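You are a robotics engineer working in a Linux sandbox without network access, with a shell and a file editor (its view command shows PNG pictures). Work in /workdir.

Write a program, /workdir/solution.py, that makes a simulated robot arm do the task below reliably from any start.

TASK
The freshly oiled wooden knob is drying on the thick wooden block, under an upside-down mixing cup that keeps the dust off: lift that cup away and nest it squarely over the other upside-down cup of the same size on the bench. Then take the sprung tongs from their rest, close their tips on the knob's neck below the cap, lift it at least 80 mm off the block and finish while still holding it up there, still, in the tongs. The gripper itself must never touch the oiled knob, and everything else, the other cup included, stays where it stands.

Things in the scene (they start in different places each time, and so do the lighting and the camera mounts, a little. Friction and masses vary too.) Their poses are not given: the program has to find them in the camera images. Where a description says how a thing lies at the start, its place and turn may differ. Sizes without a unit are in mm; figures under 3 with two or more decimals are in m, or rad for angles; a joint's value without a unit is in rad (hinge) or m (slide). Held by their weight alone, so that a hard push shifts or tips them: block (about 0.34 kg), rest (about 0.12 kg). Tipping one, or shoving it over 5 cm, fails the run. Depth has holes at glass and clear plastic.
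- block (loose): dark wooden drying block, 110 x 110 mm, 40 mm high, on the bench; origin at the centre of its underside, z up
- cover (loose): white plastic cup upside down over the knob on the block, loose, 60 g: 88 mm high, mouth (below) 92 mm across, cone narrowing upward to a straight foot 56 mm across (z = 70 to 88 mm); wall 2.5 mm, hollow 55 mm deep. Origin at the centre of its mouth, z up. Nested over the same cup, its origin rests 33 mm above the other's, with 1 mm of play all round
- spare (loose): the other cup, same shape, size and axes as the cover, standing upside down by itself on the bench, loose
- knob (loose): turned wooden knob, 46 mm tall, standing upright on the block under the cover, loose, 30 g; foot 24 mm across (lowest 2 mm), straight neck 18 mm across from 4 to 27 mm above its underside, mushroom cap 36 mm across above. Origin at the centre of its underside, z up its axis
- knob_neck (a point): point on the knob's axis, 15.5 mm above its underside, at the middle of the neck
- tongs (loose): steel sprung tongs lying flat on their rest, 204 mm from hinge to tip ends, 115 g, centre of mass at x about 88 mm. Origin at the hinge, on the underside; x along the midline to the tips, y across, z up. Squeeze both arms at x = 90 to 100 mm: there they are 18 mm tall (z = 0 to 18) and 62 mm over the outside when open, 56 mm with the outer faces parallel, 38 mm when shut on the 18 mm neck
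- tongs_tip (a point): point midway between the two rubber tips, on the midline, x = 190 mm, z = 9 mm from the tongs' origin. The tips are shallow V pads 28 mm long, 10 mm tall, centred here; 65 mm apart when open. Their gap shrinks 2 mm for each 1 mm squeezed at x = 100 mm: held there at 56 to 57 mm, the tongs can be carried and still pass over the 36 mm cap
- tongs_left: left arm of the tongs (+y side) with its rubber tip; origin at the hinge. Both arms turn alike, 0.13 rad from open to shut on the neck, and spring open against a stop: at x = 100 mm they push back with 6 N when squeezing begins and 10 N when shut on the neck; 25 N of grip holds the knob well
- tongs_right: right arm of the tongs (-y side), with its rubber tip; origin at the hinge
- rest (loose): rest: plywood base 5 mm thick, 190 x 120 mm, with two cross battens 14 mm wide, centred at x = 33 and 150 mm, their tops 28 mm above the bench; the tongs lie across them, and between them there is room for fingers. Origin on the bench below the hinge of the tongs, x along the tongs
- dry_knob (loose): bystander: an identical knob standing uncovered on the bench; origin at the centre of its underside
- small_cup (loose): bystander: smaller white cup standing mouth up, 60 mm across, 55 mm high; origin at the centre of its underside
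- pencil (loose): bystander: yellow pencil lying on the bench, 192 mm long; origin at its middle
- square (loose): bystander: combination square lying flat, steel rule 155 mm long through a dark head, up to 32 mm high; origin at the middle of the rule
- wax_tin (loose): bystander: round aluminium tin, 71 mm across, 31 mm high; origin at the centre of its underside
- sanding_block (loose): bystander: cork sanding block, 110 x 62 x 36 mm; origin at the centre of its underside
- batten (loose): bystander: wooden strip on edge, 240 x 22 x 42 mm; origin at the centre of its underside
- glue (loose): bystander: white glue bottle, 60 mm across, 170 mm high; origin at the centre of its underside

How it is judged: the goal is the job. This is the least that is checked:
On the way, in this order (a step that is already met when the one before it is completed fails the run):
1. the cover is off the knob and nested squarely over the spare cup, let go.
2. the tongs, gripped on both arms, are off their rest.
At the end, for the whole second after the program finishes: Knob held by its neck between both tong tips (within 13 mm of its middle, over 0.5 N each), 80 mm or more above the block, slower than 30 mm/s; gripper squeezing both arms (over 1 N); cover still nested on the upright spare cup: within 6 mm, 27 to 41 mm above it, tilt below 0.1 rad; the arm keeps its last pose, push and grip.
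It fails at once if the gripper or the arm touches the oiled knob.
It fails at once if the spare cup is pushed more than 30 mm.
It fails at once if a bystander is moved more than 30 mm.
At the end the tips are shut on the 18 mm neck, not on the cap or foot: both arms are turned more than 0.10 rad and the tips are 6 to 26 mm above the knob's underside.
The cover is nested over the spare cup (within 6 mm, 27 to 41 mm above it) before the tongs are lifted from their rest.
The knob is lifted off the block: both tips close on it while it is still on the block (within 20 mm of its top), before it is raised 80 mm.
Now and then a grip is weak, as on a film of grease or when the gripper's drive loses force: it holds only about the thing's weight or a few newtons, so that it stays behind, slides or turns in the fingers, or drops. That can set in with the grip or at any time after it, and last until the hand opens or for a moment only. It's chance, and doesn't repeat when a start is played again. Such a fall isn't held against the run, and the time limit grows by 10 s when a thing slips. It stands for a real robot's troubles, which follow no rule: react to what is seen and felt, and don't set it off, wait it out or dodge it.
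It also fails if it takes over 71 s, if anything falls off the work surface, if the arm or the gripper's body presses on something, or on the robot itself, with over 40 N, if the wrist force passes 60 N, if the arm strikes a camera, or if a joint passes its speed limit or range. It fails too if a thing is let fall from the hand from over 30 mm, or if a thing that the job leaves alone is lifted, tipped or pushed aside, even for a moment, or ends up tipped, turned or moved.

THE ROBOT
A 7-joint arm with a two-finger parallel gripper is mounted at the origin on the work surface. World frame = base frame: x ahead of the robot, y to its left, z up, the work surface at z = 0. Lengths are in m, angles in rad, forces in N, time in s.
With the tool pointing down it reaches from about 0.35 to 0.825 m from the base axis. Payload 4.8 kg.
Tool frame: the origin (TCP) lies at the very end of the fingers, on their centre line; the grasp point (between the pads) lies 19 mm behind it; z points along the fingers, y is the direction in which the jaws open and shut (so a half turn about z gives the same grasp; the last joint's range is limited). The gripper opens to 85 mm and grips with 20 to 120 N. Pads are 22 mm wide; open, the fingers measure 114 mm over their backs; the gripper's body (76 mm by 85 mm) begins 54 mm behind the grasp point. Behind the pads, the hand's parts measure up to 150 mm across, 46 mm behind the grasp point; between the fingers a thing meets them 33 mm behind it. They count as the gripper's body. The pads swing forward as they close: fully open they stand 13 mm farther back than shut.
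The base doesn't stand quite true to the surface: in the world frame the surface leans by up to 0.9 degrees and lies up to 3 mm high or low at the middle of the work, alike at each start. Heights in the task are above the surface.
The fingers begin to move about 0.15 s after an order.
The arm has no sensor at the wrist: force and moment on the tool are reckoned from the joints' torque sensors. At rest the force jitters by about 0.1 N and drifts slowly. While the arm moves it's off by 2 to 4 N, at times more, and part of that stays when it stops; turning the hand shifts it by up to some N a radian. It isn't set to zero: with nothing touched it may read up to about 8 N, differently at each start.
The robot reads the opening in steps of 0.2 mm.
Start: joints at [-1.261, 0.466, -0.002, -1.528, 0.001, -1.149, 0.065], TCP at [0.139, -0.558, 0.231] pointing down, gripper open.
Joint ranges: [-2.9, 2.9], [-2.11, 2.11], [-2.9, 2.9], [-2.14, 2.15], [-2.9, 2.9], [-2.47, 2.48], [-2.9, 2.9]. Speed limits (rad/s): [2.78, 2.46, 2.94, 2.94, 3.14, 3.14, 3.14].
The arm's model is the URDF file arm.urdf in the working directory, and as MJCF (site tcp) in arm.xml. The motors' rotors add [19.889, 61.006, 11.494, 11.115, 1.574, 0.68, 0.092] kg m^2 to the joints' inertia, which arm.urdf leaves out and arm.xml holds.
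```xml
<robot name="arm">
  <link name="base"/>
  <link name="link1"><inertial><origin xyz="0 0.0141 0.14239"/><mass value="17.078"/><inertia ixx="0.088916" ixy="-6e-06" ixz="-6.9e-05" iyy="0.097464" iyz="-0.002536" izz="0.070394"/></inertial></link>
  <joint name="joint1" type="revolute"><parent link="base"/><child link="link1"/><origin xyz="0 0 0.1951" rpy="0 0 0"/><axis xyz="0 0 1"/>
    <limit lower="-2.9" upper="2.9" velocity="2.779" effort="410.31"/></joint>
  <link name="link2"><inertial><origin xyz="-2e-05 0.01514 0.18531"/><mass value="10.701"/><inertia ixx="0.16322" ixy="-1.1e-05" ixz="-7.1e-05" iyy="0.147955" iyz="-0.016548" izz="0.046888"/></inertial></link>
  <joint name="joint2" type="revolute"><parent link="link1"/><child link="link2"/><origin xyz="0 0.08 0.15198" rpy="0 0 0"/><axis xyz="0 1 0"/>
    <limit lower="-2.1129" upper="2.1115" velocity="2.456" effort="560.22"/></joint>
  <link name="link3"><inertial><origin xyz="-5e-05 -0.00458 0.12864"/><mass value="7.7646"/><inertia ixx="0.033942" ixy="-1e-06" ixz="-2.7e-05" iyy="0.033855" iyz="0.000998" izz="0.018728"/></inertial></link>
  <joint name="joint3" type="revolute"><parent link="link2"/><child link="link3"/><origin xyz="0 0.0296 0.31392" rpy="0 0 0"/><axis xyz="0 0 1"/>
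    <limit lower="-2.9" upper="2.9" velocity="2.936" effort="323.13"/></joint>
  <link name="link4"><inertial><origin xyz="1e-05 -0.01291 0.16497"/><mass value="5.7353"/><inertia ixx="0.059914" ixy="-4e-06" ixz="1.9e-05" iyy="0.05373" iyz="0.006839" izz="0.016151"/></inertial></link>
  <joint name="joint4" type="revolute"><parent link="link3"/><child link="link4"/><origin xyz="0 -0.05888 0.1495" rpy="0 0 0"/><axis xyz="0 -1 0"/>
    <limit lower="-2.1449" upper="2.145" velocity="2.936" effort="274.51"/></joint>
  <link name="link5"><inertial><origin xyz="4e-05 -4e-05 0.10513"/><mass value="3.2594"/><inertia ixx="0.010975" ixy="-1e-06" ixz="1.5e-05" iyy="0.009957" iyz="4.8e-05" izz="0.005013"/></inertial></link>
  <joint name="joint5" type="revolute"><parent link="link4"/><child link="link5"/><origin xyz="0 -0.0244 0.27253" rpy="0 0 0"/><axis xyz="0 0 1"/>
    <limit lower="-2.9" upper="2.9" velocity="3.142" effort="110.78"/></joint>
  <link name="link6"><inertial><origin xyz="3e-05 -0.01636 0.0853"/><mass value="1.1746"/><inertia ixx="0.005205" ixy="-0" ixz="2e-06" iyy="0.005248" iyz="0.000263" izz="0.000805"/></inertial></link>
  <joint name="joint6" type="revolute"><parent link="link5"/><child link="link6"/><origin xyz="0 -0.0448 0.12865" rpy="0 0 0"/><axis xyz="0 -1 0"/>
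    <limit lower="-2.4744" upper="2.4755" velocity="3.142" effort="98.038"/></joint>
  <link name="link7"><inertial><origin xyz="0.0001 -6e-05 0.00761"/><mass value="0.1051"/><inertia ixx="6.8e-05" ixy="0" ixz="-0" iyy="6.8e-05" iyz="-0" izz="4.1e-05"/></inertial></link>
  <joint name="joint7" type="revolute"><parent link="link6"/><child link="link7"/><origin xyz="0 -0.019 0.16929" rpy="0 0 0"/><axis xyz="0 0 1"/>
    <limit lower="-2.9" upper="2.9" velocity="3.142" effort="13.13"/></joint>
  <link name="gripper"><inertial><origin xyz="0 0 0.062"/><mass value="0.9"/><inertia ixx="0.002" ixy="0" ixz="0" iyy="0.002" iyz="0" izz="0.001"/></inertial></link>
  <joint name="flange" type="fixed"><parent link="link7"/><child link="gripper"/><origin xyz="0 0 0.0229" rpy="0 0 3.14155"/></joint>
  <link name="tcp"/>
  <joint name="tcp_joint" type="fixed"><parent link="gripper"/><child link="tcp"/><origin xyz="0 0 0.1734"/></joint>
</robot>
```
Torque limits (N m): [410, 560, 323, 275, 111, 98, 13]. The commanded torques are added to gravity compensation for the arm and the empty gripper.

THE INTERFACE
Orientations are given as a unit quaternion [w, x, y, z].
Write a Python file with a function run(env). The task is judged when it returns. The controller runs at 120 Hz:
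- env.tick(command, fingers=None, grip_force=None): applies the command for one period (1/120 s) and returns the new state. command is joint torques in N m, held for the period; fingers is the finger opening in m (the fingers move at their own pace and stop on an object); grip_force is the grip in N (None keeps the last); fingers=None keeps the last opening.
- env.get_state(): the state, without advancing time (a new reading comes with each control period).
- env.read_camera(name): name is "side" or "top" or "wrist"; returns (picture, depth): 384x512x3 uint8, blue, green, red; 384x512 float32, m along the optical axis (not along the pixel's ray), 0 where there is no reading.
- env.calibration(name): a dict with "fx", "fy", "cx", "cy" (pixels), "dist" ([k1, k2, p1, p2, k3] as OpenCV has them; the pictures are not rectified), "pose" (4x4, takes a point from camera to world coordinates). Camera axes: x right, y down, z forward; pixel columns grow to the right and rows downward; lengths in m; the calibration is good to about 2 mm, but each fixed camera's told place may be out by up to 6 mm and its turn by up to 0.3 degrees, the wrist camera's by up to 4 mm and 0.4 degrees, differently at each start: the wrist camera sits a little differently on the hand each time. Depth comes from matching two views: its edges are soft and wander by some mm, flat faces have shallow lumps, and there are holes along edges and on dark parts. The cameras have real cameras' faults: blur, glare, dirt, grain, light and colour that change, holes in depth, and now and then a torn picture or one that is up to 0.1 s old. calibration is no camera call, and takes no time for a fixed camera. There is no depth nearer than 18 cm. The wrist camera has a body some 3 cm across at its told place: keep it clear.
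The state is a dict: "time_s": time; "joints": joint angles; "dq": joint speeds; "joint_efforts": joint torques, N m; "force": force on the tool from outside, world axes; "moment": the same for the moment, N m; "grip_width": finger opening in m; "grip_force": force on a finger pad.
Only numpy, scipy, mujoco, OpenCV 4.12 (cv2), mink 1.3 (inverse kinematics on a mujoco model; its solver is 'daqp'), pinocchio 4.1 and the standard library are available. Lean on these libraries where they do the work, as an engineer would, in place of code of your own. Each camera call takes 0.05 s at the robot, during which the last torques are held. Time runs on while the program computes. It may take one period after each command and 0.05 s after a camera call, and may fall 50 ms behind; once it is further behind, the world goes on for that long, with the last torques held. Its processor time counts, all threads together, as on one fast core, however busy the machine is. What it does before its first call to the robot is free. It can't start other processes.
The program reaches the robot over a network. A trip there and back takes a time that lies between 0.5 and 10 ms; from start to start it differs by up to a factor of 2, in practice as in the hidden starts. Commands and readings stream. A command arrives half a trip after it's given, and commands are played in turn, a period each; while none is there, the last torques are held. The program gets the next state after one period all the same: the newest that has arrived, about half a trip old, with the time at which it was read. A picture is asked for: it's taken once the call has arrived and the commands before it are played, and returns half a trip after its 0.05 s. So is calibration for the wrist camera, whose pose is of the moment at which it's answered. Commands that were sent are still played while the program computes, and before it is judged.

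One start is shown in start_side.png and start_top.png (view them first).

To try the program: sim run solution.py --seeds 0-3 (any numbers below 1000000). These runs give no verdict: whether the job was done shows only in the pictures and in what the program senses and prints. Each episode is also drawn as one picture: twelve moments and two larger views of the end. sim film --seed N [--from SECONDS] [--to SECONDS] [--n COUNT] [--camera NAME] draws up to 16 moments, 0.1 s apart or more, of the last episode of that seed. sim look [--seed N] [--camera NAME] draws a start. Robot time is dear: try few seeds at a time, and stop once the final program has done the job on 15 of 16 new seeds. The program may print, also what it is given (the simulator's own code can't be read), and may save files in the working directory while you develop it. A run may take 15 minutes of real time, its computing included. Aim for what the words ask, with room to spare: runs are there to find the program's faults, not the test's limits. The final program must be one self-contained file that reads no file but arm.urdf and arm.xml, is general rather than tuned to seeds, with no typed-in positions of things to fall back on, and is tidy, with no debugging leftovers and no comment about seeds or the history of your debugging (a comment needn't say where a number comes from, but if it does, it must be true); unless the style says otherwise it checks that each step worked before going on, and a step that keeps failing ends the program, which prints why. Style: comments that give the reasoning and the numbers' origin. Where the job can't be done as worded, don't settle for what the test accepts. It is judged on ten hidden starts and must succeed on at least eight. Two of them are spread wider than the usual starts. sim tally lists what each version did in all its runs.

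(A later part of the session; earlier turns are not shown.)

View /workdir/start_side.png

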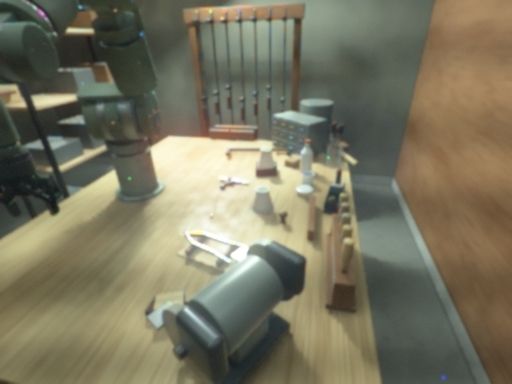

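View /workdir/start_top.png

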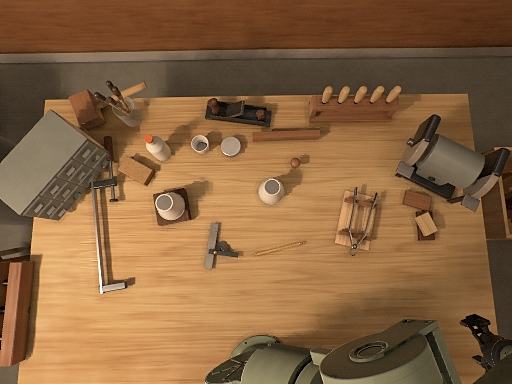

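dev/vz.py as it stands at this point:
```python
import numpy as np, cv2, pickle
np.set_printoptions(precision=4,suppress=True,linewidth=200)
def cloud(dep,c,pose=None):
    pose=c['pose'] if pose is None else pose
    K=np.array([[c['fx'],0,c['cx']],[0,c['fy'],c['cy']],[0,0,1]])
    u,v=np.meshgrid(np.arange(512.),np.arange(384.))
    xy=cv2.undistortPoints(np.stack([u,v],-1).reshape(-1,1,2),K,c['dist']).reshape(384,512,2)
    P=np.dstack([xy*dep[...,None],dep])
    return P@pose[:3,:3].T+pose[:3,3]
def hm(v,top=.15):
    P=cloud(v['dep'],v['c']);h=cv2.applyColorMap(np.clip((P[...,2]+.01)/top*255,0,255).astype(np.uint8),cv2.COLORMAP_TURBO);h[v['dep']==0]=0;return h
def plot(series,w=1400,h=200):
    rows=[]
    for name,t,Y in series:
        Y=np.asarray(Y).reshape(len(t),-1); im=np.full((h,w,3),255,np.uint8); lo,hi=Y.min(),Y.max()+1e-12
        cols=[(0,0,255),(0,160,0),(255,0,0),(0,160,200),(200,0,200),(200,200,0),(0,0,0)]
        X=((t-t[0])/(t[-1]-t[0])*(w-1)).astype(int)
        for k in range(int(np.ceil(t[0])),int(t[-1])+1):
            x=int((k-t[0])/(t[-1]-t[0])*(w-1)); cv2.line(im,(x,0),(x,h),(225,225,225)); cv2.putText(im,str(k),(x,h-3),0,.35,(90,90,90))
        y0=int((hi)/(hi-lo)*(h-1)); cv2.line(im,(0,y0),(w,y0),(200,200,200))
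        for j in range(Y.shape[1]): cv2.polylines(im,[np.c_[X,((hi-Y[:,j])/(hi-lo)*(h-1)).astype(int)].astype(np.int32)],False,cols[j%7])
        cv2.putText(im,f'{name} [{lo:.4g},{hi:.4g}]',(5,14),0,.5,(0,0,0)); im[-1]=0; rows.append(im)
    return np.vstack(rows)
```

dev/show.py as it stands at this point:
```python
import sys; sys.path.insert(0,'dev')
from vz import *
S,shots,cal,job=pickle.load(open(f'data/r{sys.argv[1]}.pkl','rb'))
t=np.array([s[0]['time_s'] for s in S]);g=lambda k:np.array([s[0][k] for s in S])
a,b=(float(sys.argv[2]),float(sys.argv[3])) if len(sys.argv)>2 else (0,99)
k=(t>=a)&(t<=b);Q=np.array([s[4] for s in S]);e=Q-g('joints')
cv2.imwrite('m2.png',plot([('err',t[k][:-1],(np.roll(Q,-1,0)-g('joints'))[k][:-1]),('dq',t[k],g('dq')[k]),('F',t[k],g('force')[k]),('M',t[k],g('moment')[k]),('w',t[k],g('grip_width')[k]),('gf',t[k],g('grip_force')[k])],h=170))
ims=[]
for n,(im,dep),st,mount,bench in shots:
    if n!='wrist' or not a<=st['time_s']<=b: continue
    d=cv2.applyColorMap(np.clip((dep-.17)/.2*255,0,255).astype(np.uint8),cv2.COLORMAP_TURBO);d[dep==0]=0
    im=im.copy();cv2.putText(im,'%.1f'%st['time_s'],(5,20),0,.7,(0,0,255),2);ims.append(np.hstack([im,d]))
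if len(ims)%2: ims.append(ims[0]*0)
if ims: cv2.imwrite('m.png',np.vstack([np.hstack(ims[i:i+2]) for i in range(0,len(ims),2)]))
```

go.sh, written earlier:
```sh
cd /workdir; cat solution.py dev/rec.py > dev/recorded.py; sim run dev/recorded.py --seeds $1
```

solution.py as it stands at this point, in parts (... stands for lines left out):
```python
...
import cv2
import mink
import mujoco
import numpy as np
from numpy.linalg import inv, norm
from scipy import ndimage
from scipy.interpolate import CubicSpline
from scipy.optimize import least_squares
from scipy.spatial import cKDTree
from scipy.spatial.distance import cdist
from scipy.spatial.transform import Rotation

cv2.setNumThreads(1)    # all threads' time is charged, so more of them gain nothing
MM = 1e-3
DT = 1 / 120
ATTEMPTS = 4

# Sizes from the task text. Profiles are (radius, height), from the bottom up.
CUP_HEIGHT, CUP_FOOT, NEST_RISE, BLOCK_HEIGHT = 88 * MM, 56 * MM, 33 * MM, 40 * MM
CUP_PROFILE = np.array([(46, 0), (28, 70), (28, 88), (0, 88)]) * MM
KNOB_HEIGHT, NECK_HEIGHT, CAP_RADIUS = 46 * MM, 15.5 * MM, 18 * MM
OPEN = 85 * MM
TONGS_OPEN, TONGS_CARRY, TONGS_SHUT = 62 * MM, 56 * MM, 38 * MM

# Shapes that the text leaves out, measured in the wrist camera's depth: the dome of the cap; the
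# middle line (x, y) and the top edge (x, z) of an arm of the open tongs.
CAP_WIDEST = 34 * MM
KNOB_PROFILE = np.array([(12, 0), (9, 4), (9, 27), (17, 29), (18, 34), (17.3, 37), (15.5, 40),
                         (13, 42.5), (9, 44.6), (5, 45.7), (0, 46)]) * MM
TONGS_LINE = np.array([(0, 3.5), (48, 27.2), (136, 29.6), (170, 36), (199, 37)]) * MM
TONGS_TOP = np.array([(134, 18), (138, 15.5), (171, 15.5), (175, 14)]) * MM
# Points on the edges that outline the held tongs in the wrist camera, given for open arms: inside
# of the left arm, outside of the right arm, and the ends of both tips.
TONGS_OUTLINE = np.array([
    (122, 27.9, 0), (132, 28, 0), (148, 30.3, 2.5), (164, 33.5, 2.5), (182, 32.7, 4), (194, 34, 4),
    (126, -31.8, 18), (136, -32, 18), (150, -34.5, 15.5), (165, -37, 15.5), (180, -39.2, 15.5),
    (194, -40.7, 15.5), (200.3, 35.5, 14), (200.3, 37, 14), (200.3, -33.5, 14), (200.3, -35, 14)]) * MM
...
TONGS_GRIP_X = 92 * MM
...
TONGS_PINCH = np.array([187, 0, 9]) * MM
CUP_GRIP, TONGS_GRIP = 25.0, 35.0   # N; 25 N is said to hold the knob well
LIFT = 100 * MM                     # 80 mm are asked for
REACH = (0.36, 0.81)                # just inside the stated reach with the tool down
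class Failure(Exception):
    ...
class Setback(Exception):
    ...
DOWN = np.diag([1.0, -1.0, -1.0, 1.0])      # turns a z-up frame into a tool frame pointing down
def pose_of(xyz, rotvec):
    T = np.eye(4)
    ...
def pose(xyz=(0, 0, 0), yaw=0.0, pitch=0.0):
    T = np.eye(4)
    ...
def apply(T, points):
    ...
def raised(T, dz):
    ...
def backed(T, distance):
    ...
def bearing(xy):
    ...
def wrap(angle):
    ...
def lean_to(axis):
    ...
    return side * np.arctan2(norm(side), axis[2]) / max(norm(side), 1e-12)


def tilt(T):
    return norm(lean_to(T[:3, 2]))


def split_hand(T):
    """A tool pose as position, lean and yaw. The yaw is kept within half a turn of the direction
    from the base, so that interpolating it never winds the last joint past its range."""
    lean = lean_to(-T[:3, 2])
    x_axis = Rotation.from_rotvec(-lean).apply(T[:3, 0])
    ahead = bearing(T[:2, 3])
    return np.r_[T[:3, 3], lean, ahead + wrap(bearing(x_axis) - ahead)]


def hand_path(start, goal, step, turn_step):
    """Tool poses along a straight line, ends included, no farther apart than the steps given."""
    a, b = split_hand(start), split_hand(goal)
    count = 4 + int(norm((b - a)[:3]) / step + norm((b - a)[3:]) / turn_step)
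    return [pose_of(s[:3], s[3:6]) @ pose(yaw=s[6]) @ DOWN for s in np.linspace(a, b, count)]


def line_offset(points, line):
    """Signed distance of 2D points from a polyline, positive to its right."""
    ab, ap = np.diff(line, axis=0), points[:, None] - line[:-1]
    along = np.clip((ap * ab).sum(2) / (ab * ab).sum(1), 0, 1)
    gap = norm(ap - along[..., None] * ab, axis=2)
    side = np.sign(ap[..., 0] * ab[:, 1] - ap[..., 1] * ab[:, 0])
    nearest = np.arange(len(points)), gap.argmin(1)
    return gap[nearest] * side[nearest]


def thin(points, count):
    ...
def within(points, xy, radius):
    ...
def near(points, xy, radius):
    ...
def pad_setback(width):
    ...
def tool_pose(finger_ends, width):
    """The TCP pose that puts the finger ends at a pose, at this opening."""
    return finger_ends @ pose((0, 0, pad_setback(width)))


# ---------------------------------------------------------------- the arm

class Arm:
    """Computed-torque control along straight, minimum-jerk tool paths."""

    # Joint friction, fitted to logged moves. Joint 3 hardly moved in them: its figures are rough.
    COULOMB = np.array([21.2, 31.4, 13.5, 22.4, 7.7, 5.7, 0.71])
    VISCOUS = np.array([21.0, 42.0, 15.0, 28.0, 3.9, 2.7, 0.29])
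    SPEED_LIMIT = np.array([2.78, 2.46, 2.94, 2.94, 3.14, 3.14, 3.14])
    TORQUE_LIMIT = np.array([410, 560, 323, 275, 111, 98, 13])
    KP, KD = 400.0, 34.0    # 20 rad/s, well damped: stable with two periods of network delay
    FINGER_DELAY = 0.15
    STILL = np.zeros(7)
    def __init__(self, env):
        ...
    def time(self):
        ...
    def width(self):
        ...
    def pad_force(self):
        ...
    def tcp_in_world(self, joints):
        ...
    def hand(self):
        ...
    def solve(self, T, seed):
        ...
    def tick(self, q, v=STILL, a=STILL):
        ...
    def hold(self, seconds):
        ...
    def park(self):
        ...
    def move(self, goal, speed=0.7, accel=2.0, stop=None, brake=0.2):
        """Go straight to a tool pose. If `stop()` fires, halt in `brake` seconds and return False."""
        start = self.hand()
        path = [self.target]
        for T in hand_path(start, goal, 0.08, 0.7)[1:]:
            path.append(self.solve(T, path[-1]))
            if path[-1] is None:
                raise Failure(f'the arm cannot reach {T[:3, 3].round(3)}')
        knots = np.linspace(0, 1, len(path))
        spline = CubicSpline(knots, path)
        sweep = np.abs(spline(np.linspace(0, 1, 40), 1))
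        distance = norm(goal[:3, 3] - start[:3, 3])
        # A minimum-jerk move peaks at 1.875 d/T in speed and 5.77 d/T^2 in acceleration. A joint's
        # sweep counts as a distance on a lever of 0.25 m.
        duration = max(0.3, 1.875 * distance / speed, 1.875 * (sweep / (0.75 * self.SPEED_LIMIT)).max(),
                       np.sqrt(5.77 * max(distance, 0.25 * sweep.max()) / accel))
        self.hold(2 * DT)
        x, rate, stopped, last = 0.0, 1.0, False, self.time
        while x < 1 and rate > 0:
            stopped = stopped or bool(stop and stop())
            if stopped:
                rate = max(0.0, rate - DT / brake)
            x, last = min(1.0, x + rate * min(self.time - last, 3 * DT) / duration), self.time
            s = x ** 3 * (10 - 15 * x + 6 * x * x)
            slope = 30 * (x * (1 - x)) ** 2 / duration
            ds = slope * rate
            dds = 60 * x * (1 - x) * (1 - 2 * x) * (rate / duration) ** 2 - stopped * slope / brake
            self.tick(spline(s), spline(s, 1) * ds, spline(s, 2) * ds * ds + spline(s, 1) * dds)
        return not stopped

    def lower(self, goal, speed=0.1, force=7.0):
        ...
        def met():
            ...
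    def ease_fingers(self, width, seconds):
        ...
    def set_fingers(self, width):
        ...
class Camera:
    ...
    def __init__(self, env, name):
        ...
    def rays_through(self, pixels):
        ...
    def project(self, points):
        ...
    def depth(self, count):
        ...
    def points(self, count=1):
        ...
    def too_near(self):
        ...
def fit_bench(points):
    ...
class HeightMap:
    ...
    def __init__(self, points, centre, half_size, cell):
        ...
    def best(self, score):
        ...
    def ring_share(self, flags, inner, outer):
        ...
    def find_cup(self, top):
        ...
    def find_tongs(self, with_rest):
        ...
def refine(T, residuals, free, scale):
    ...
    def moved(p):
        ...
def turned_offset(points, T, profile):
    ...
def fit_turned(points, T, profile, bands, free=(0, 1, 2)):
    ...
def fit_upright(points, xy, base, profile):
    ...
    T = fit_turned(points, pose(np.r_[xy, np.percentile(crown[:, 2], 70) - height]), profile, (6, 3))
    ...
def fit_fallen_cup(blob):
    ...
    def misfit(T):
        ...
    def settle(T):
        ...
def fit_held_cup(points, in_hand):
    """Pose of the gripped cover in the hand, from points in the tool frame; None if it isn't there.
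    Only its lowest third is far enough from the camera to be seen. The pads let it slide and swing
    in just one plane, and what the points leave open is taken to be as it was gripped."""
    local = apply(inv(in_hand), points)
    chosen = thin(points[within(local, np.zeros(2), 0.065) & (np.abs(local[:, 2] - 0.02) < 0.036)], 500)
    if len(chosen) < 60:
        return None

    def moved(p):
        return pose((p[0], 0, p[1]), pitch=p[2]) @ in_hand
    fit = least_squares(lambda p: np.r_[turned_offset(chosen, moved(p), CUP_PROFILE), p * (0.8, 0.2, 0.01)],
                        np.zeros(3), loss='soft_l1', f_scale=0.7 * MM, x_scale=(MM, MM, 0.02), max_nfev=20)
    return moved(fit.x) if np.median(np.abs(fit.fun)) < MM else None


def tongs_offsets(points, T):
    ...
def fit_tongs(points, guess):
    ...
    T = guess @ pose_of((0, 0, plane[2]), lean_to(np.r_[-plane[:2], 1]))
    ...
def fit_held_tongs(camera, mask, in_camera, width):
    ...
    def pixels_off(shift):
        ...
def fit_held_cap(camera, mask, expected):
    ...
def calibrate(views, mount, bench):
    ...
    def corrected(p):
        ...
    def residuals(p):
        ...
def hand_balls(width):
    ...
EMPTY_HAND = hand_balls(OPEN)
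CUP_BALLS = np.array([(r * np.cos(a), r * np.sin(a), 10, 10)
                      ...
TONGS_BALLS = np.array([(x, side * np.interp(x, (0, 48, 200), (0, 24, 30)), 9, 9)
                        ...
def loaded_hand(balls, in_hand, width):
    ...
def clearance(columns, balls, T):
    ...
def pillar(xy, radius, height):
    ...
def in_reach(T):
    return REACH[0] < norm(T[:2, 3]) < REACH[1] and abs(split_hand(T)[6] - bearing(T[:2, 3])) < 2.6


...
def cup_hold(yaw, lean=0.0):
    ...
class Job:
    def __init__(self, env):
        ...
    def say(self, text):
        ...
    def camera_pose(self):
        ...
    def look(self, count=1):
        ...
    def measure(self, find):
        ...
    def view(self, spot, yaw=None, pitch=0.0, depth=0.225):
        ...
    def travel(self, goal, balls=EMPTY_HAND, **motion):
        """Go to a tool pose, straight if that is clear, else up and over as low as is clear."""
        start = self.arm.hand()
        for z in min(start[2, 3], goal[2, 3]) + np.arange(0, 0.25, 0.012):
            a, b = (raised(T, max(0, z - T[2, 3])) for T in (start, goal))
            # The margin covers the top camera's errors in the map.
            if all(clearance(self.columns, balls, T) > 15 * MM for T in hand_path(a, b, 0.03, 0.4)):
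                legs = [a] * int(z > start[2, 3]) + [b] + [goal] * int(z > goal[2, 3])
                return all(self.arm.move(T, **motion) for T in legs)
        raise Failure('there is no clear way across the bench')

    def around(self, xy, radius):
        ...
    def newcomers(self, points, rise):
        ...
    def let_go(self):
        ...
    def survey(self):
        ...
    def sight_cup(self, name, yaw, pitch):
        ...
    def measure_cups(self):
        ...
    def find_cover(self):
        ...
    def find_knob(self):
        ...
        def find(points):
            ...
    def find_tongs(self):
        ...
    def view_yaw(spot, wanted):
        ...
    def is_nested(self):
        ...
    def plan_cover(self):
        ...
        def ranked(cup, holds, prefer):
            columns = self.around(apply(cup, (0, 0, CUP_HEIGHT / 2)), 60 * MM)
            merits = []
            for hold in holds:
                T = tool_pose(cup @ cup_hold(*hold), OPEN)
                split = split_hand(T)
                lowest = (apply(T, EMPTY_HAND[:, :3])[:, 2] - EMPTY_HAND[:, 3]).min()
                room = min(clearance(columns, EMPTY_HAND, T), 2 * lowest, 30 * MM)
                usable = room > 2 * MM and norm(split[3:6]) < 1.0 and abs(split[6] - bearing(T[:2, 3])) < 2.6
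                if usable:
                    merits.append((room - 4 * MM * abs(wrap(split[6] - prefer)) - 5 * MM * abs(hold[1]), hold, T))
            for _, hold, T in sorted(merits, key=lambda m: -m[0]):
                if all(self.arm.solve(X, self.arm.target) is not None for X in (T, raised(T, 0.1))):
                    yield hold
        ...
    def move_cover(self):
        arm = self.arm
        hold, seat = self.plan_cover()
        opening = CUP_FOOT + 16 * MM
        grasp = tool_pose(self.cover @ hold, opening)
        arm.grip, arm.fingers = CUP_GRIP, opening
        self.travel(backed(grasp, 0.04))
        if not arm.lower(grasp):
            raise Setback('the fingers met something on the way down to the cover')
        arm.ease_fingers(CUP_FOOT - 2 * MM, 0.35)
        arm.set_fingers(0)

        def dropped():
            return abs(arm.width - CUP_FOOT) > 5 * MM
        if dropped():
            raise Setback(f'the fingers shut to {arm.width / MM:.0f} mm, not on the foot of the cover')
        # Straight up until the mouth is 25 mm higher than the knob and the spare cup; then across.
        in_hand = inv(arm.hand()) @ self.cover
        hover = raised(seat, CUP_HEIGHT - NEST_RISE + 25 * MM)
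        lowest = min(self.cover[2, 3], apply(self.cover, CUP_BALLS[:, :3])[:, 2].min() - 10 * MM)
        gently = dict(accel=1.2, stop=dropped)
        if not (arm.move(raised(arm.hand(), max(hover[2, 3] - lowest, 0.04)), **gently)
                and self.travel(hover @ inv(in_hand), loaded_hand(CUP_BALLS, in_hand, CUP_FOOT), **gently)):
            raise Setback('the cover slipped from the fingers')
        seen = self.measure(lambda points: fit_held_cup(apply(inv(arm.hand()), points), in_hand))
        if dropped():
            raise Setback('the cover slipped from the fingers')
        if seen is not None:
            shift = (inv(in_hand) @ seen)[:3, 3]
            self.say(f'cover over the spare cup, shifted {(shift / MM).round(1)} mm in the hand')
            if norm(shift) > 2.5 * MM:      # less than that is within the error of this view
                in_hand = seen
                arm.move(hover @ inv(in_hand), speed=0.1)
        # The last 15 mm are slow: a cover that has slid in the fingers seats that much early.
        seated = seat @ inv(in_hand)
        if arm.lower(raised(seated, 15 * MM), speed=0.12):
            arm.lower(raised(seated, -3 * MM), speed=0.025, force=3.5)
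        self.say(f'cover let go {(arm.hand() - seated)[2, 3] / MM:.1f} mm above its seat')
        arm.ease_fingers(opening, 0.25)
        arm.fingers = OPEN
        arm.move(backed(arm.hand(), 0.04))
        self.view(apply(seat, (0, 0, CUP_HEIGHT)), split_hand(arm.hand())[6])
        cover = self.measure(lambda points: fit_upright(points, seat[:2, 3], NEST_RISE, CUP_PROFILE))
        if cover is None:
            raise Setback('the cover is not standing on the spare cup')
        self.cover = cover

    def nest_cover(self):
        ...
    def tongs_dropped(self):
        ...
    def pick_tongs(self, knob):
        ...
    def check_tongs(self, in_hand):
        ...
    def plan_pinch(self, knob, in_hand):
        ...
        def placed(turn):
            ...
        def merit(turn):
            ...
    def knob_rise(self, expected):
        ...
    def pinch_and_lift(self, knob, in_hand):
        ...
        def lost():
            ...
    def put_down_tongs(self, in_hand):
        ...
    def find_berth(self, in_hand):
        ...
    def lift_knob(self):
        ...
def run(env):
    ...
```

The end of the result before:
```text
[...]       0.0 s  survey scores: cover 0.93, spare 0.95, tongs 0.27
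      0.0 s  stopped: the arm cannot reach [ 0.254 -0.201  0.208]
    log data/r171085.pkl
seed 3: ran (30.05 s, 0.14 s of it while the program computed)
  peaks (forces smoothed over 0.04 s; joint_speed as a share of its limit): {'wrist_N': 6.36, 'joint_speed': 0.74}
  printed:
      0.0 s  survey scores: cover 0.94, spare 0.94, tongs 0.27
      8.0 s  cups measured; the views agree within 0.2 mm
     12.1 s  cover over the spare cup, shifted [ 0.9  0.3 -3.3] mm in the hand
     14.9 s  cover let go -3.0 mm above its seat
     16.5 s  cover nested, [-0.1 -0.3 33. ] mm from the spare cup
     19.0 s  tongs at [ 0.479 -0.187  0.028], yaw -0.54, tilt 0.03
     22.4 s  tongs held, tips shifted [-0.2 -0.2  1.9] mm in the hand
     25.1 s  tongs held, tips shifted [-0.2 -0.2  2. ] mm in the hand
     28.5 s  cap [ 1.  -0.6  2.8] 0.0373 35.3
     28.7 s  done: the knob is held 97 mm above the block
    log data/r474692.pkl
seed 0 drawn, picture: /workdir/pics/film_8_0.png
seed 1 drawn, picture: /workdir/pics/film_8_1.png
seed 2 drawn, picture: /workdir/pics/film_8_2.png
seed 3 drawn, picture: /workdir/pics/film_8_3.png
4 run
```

```bash
cd /workdir; cat > dev/t5.py <<'E'
import sys,pickle; sys.path.insert(0,'.');sys.path.insert(0,'dev')
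from vz import *
from solution import *
ims=[]
for r,t0 in (('023770',12.3),('474692',11.8)):
    S,shots,cal,job=pickle.load(open(f'data/r{r}.pkl','rb'))
    class E:
        def calibration(s,n): return cal[n]
    cam=Camera(E(),'wrist')
    for n,(im,dep),st,m,b in [s for s in shots if t0<s[2]['time_s']<t0+.6][:2]:
        d=dep.ravel();P=apply(m,cam.rays[d>0]*d[d>0,None]);ih=inv(tool_pose(cup_hold(0),.056))
        L=apply(inv(ih),P);L=L[(np.hypot(L[:,0],L[:,1])<.065)&(L[:,2]>-.03)]*1e3
        I=np.zeros((600,500,3),np.uint8)
        for x,y,z in L: cv2.circle(I,(int(np.hypot(x,y)*10-150),int(330-z*10)),1,(255,255,0) if y>15 else (0,255,255) if y<-15 else (0,0,255),-1)
        cv2.polylines(I,[(CUP_PROFILE*1e4*(1,-1)+(-150,330)).astype(np.int32)],False,(255,255,255));ims.append(I)
        for dx,dz,p in [(0,0,0),(0,.008,0),(0,0,.1),(0,-.006,-.06)]:
            wrong=pose((dx,0,dz),pitch=p)@ih;f=fit_held_cup(P,wrong);print(r,dx,dz,p,None if f is None else ((inv(ih)@f)[:3,3]*1e3,tilt(inv(ih)@f)))
cv2.imwrite('m.png',np.hstack(ims))
E
python dev/t5.py; python dev/show.py 474692 9 30; cp m2.png m3.png; python dev/t5.py >/dev/null
```

View /workdir/m.png

View /workdir/m3.png

```text
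023770 0 0 0 (array([ 0.97  ,  0.    , -1.8655]), np.float64(0.018274454187688208))
023770 0 0.008 0 (array([ 1.2555,  0.    , -2.6766]), np.float64(0.021058370745336216))
023770 0 0 0.1 (array([ 1.1077,  0.    , -2.1992]), np.float64(0.021375420920441455))
023770 0 -0.006 -0.06 (array([ 0.92  ,  0.    , -1.9309]), np.float64(0.014674074909947191))
023770 0 0 0 (array([ 0.7861,  0.    , -1.3705]), np.float64(0.02331544239005009))
023770 0 0.008 0 (array([ 1.1189,  0.    , -2.6763]), np.float64(0.020894979335280867))
023770 0 0 0.1 (array([ 0.8758,  0.    , -1.6741]), np.float64(0.027993829044542676))
023770 0 -0.006 -0.06 (array([ 0.903 ,  0.    , -1.8618]), np.float64(0.023897259521448996))
474692 0 0 0 (array([ 0.6461,  0.    , -2.4487]), np.float64(0.015223440396893191))
474692 0 0.008 0 (array([ 0.8332,  0.    , -3.1059]), np.float64(0.011524150082444465))
474692 0 0 0.1 (array([ 0.5799,  0.    , -2.1486]), np.float64(0.015591301665973539))
474692 0 -0.006 -0.06 (array([ 0.5793,  0.    , -2.1114]), np.float64(0.018882434985844344))
474692 0 0 0 (array([ 0.8329,  0.    , -3.1734]), np.float64(0.012285950858324105))
474692 0 0.008 0 (array([ 0.5848,  0.    , -2.4097]), np.float64(0.00893579606895203))
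474692 0 0 0.1 (array([ 0.328 ,  0.    , -1.3721]), np.float64(0.014609642346913216))
474692 0 -0.006 -0.06 (array([ 0.4968,  0.    , -1.9673]), np.float64(0.012032188274029985))
```

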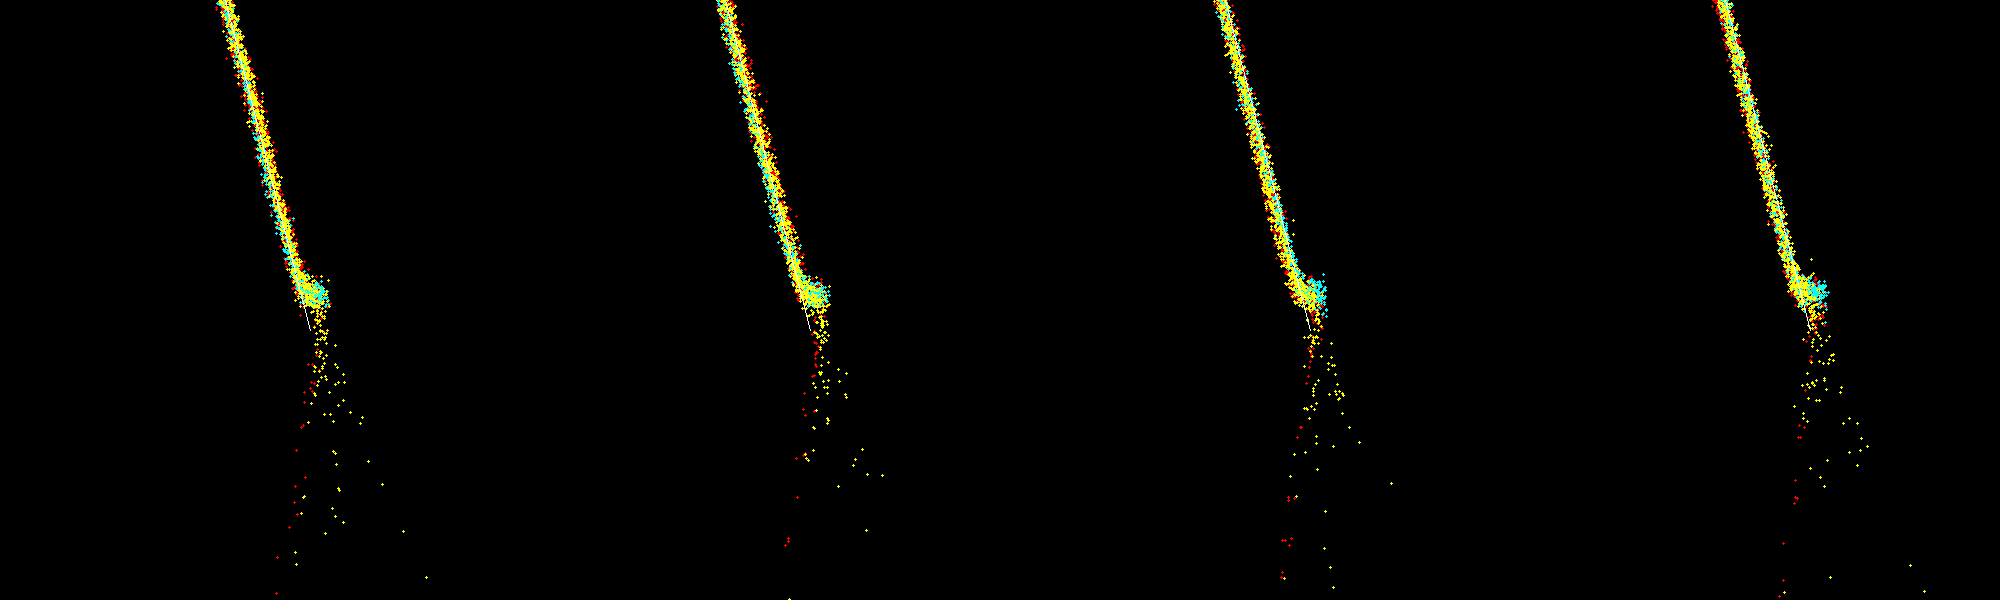

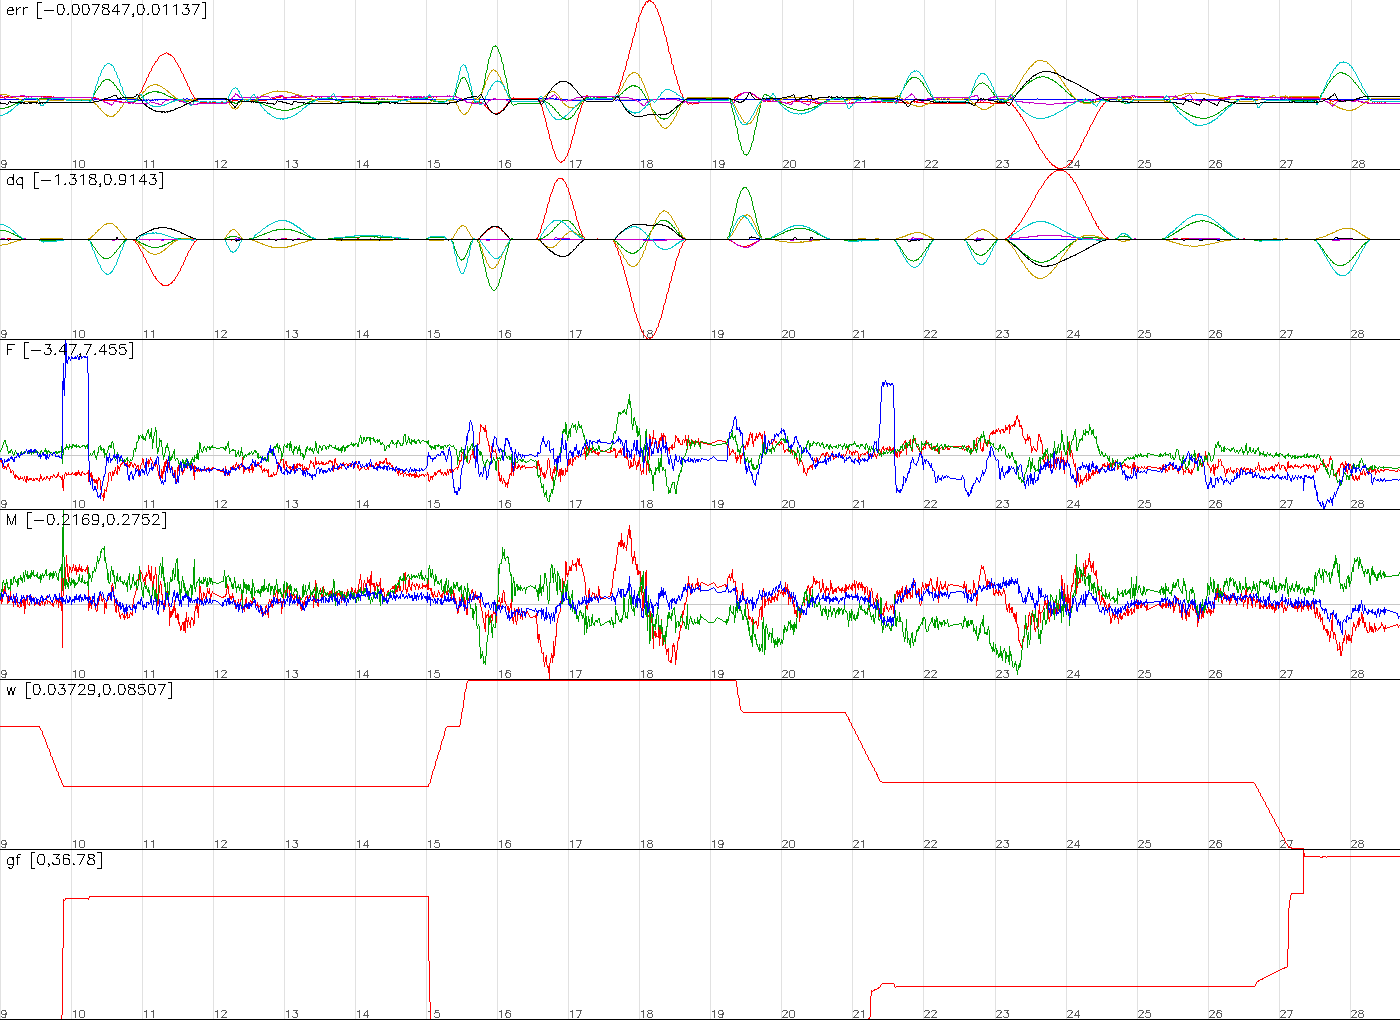

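```bash
cd /workdir; python - <<'E'
s=open('solution.py').read()
s=s.replace("CUP_PROFILE = np.array([(46, 0), (28, 70), (28, 88), (0, 88)]) * MM\n","")
s=s.replace("# Sizes from the task text. Profiles are (radius, height), from the bottom up.","# Sizes from the task text.")
s=s.replace("""# Shapes that the text leaves out, measured in the wrist camera's depth: the dome of the cap; the
# middle line (x, y) and the top edge (x, z) of an arm of the open tongs.
""","""# Shapes. What the text leaves out was measured in the wrist camera's depth: the cup's lip, the dome
# of the cap, and the middle line (x, y) and top edge (x, z) of an arm of the open tongs. Profiles are
# (radius, height), from the bottom up.
CUP_PROFILE = np.array([(47.3, 0), (47.3, 3.3), (45.1, 3.6), (28, 70), (28, 88), (0, 88)]) * MM
""")
a=s.index("def split_hand");b=s.index("def line_offset")
s=s[:a]+'''def hand_yaw(T):
    """A tool pose's yaw, within half a turn of the direction from the base, so that interpolating it
    never winds the last joint past its range."""
    x_axis = Rotation.from_rotvec(-lean_to(-T[:3, 2])).apply(T[:3, 0])
    ahead = bearing(T[:2, 3])
    return ahead + wrap(bearing(x_axis) - ahead)


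def hand_path(start, goal, step, turn_step):
    """Tool poses from start to goal, about the steps given apart. The path bends round the base,
    as a straight one can pass nearer to it than the arm reaches."""
    a, b = (np.r_[norm(T[:2, 3]), bearing(T[:2, 3]), T[2, 3], hand_yaw(T), lean_to(-T[:3, 2])]
            for T in (start, goal))
    count = 4 + int(norm((goal - start)[:3, 3]) / step + norm((b - a)[3:]) / turn_step)
    return [pose_of((r * np.cos(angle), r * np.sin(angle), z), lean) @ pose(yaw=yaw) @ DOWN
            for r, angle, z, yaw, *lean in np.linspace(a, b, count)]


'''+s[b:]
s=s.replace("split_hand(T)[6]","hand_yaw(T)").replace("split_hand(arm.hand())[6]","hand_yaw(arm.hand())")
s=s.replace("                split = split_hand(T)\n","").replace("norm(split[3:6]) < 1.0","tilt(T @ DOWN) < 1.0").replace("split[6]","hand_yaw(T)")
s=s.replace("along straight, minimum-jerk","along minimum-jerk").replace("Go straight to a tool pose","Go directly to a tool pose").replace("straight if that is clear","directly if that is clear")
s=s.replace("""    fit = least_squares(lambda p: np.r_[turned_offset(chosen, moved(p), CUP_PROFILE), p * (0.8, 0.2, 0.01)],
                        np.zeros(3), loss='soft_l1', f_scale=0.7 * MM, x_scale=(MM, MM, 0.02), max_nfev=20)
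    return""","""    p = np.zeros(3)
    for scale in (3 * MM, 0.5 * MM):
        fit = least_squares(lambda p: np.r_[turned_offset(chosen, moved(p), CUP_PROFILE), p * (0.8, 0.2, 0.01)],
                            p, loss='cauchy', f_scale=scale, x_scale=(MM, MM, 0.02), max_nfev=15)
        p = fit.x
    return""")
open('solution.py','w').write(s)
E
python dev/t5.py
```

```text
023770 0 0 0 (array([0.0739, 0.    , 0.0816]), np.float64(0.00458646133754892))
023770 0 0.008 0 (array([ 0.1573,  0.    , -0.1468]), np.float64(0.008079133113657317))
023770 0 0 0.1 (array([ 0.1507,  0.    , -0.1122]), np.float64(0.008801080785847001))
023770 0 -0.006 -0.06 (array([ 0.0903,  0.    , -0.0269]), np.float64(0.005252416501742637))
023770 0 0 0 (array([ 0.2507,  0.    , -0.4522]), np.float64(0.014005513065977936))
023770 0 0.008 0 (array([ 0.2504,  0.    , -0.6312]), np.float64(0.015267656083324248))
023770 0 0 0.1 (array([ 0.244 ,  0.    , -0.5842]), np.float64(0.015562986830539097))
023770 0 -0.006 -0.06 (array([ 0.2838,  0.    , -0.6785]), np.float64(0.014547508125000422))
474692 0 0 0 (array([-0.2639,  0.    , -0.3481]), np.float64(0.0056977579826328565))
474692 0 0.008 0 (array([-0.1783,  0.    , -0.5003]), np.float64(0.006573035198488013))
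474692 0 0 0.1 (array([-0.1606,  0.    , -0.5012]), np.float64(0.006958642625344193))
474692 0 -0.006 -0.06 (array([-0.2758,  0.    , -0.2773]), np.float64(0.0069111152435199896))
474692 0 0 0 (array([-0.436 ,  0.    ,  0.1417]), np.float64(0.002421196006997852))
474692 0 0.008 0 (array([-0.4388,  0.    ,  0.1953]), np.float64(0.0029377262640735815))
474692 0 0 0.1 (array([-0.3561,  0.    , -0.112 ]), np.float64(0.00027328665499024875))
474692 0 -0.006 -0.06 (array([-0.3569,  0.    , -0.0678]), np.float64(0.0005997895277199787))
```

```bash
cd /workdir; bash dev/go.sh 4-11
```

```text
seed 4: ran (28.48 s, 0.31 s of it while the program computed)
  peaks (forces smoothed over 0.04 s; joint_speed as a share of its limit): {'wrist_N': 6.68, 'joint_speed': 0.75}
  printed:
      0.0 s  survey scores: cover 0.89, spare 0.97, tongs 0.32
      8.4 s  cups measured; the views agree within 0.2 mm
     12.5 s  cover over the spare cup, shifted [-0.1 -0.   0.6] mm in the hand
     14.6 s  cover let go -0.0 mm above its seat
     16.2 s  cover nested, [ 0.4 -0.5 33. ] mm from the spare cup
     18.6 s  tongs at [ 0.432 -0.232  0.027], yaw -0.30, tilt 0.00
     21.9 s  tongs held, tips shifted [-0.1 -0.6  1.2] mm in the hand
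     23.6 s  tongs held, tips shifted [-0.4 -0.6  1.3] mm in the hand
     26.9 s  cap [ 0.9 -0.5  3.3] 0.0373 35.3
     27.1 s  done: the knob is held 96 mm above the block
    log data/r132096.pkl
seed 5: ran (31.22 s, 0.23 s of it while the program computed)
  peaks (forces smoothed over 0.04 s; joint_speed as a share of its limit): {'wrist_N': 11.27, 'joint_speed': 0.75}
  printed:
      0.0 s  survey scores: cover 0.96, spare 0.93, tongs 0.29
      8.2 s  cups measured; the views agree within 0.1 mm
     12.6 s  cover over the spare cup, shifted [  0.1   0.  -13.5] mm in the hand
     15.0 s  cover let go 0.1 mm above its seat
     16.5 s  cover nested, [ 0.4 -0.4 33. ] mm from the spare cup
     19.9 s  tongs at [ 0.457 -0.31   0.028], yaw 0.09, tilt 0.02
     23.2 s  tongs held, tips shifted [-0.6 -0.2  1.4] mm in the hand
     26.3 s  tongs held, tips shifted [-0.5 -0.1  1.2] mm in the hand
     29.6 s  cap [ 0.7 -0.5  0.6] 0.0373 35.3
     29.8 s  done: the knob is held 99 mm above the block
    log data/r011794.pkl
seed 6: ran (29.82 s, 0.32 s of it while the program computed)
  peaks (forces smoothed over 0.04 s; joint_speed as a share of its limit): {'wrist_N': 11.06, 'joint_speed': 0.75}
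  printed:
      0.0 s  survey scores: cover 0.94, spare 0.95, tongs 0.28
      8.9 s  cups measured; the views agree within 0.3 mm
     13.5 s  cover over the spare cup, shifted [ 0.2 -0.   0.3] mm in the hand
     15.6 s  cover let go -0.0 mm above its seat
     17.2 s  cover nested, [ 0.4 -0.2 33. ] mm from the spare cup
     20.0 s  tongs at [ 0.387 -0.322  0.027], yaw 0.13, tilt 0.02
     23.3 s  tongs held, tips shifted [-1.2 -0.3 -1.1] mm in the hand
     24.9 s  tongs held, tips shifted [-1.5 -0.4 -0.9] mm in the hand
     28.2 s  cap [ 0.4 -0.4  3.8] 0.0369 35.0
     28.4 s  done: the knob is held 95 mm above the block
    log data/r730234.pkl
seed 7: ran (30.44 s, 0.28 s of it while the program computed)
  peaks (forces smoothed over 0.04 s; joint_speed as a share of its limit): {'wrist_N': 9.79, 'joint_speed': 0.75}
  printed:
      0.0 s  survey scores: cover 0.95, spare 0.94, tongs 0.29
      8.3 s  cups measured; the views agree within 0.2 mm
     12.4 s  cover over the spare cup, shifted [ 0.1  0.1 -0.4] mm in the hand
     14.4 s  cover let go -0.0 mm above its seat
     16.0 s  cover nested, [ 0.2 -0.4 33. ] mm from the spare cup
     19.1 s  tongs at [ 0.424 -0.291  0.028], yaw -0.47, tilt 0.02
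     22.4 s  tongs held, tips shifted [-0.4  0.1  2. ] mm in the hand
     25.5 s  tongs held, tips shifted [-0.3  0.1  1.8] mm in the hand
     28.9 s  cap [ 0.7 -0.5  0.3] 0.0373 35.2
     29.1 s  done: the knob is held 100 mm above the block
    log data/r690286.pkl
seed 8: ran (29.44 s, 0.42 s of it while the program computed)
  peaks (forces smoothed over 0.04 s; joint_speed as a share of its limit): {'wrist_N': 10.17, 'joint_speed': 0.74}
  printed:
      0.0 s  survey scores: cover 0.97, spare 0.97, tongs 0.26
      8.7 s  cups measured; the views agree within 0.3 mm
     13.0 s  cover over the spare cup, shifted [-0.2  0.   0.9] mm in the hand
     15.1 s  cover let go -0.0 mm above its seat
     16.7 s  cover nested, [ 0.4 -0.6 33. ] mm from the spare cup
     19.5 s  tongs at [ 0.352 -0.348  0.028], yaw 0.17, tilt 0.02
     22.8 s  tongs held, tips shifted [-1.  -0.6  1. ] mm in the hand
     24.6 s  tongs held, tips shifted [-1.  -0.6  1. ] mm in the hand
     27.9 s  cap [ 0.  -0.4 -1.6] 0.0371 35.0
     28.1 s  done: the knob is held 101 mm above the block
    log data/r215607.pkl
seed 9: ran (31.76 s, 0.27 s of it while the program computed)
  peaks (forces smoothed over 0.04 s; joint_speed as a share of its limit): {'wrist_N': 10.03, 'joint_speed': 0.74}
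  printed:
      0.0 s  survey scores: cover 0.94, spare 0.89, tongs 0.27
      8.2 s  cups measured; the views agree within 0.3 mm
     12.9 s  cover over the spare cup, shifted [-0.2 -0.1  0.1] mm in the hand
     14.9 s  cover let go -0.0 mm above its seat
     16.5 s  cover nested, [-0.1 -0.4 33.1] mm from the spare cup
     20.3 s  tongs at [ 0.428 -0.299  0.028], yaw 0.08, tilt 0.02
     23.6 s  tongs held, tips shifted [ 0.1 -0.1  2.1] mm in the hand
     26.8 s  tongs held, tips shifted [ 0.1 -0.1  2. ] mm in the hand
     30.2 s  cap [ 1.  -0.5  2.4] 0.0373 35.5
     30.4 s  done: the knob is held 98 mm above the block
    log data/r064167.pkl
seed 10: ran (29.6 s, 0.28 s of it while the program computed)
  peaks (forces smoothed over 0.04 s; joint_speed as a share of its limit): {'wrist_N': 11.21, 'joint_speed': 0.75}
  printed:
      0.0 s  survey scores: cover 0.97, spare 0.95, tongs 0.29
      8.9 s  cups measured; the views agree within 0.4 mm
     13.4 s  cover over the spare cup, shifted [-0.2  0.   0.5] mm in the hand
     15.4 s  cover let go -0.0 mm above its seat
     17.1 s  cover nested, [ 0.1 -0.3 33. ] mm from the spare cup
     19.7 s  tongs at [ 0.372 -0.249  0.027], yaw -0.63, tilt 0.02
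     23.0 s  tongs held, tips shifted [-0.   0.   1.6] mm in the hand
     24.6 s  tongs held, tips shifted [-0.   0.   1.5] mm in the hand
     28.0 s  cap [ 0.8 -0.5  3.4] 0.0373 35.4
     28.2 s  done: the knob is held 97 mm above the block
    log data/r712701.pkl
seed 11: ran (29.92 s, 0.28 s of it while the program computed)
  peaks (forces smoothed over 0.04 s; joint_speed as a share of its limit): {'wrist_N': 10.01, 'joint_speed': 0.74}
  printed:
      0.0 s  survey scores: cover 0.93, spare 0.96, tongs 0.25
      8.5 s  cups measured; the views agree within 0.3 mm
     12.8 s  cover over the spare cup, shifted [-0.1 -0.  -0.3] mm in the hand
     14.9 s  cover let go 0.1 mm above its seat
     16.5 s  cover nested, [ 0.1 -0.4 33.2] mm from the spare cup
     19.2 s  tongs at [ 0.296 -0.331  0.028], yaw -0.38, tilt 0.02
     22.5 s  tongs held, tips shifted [-0.3  0.   1.7] mm in the hand
     25.0 s  tongs held, tips shifted [-0.2  0.1  1.5] mm in the hand
     28.4 s  cap [ 0.6 -0.6  3.3] 0.0373 35.0
     28.6 s  done: the knob is held 97 mm above the block
    log data/r728517.pkl
seed 4 drawn, picture: /workdir/pics/film_16_4.png
seed 5 drawn, picture: /workdir/pics/film_16_5.png
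seed 6 drawn, picture: /workdir/pics/film_16_6.png
seed 7 drawn, picture: /workdir/pics/film_16_7.png
seed 8 drawn, picture: /workdir/pics/film_16_8.png
seed 9 drawn, picture: /workdir/pics/film_16_9.png
seed 10 drawn, picture: /workdir/pics/film_16_10.png
seed 11 drawn, picture: /workdir/pics/film_16_11.png
8 run
```

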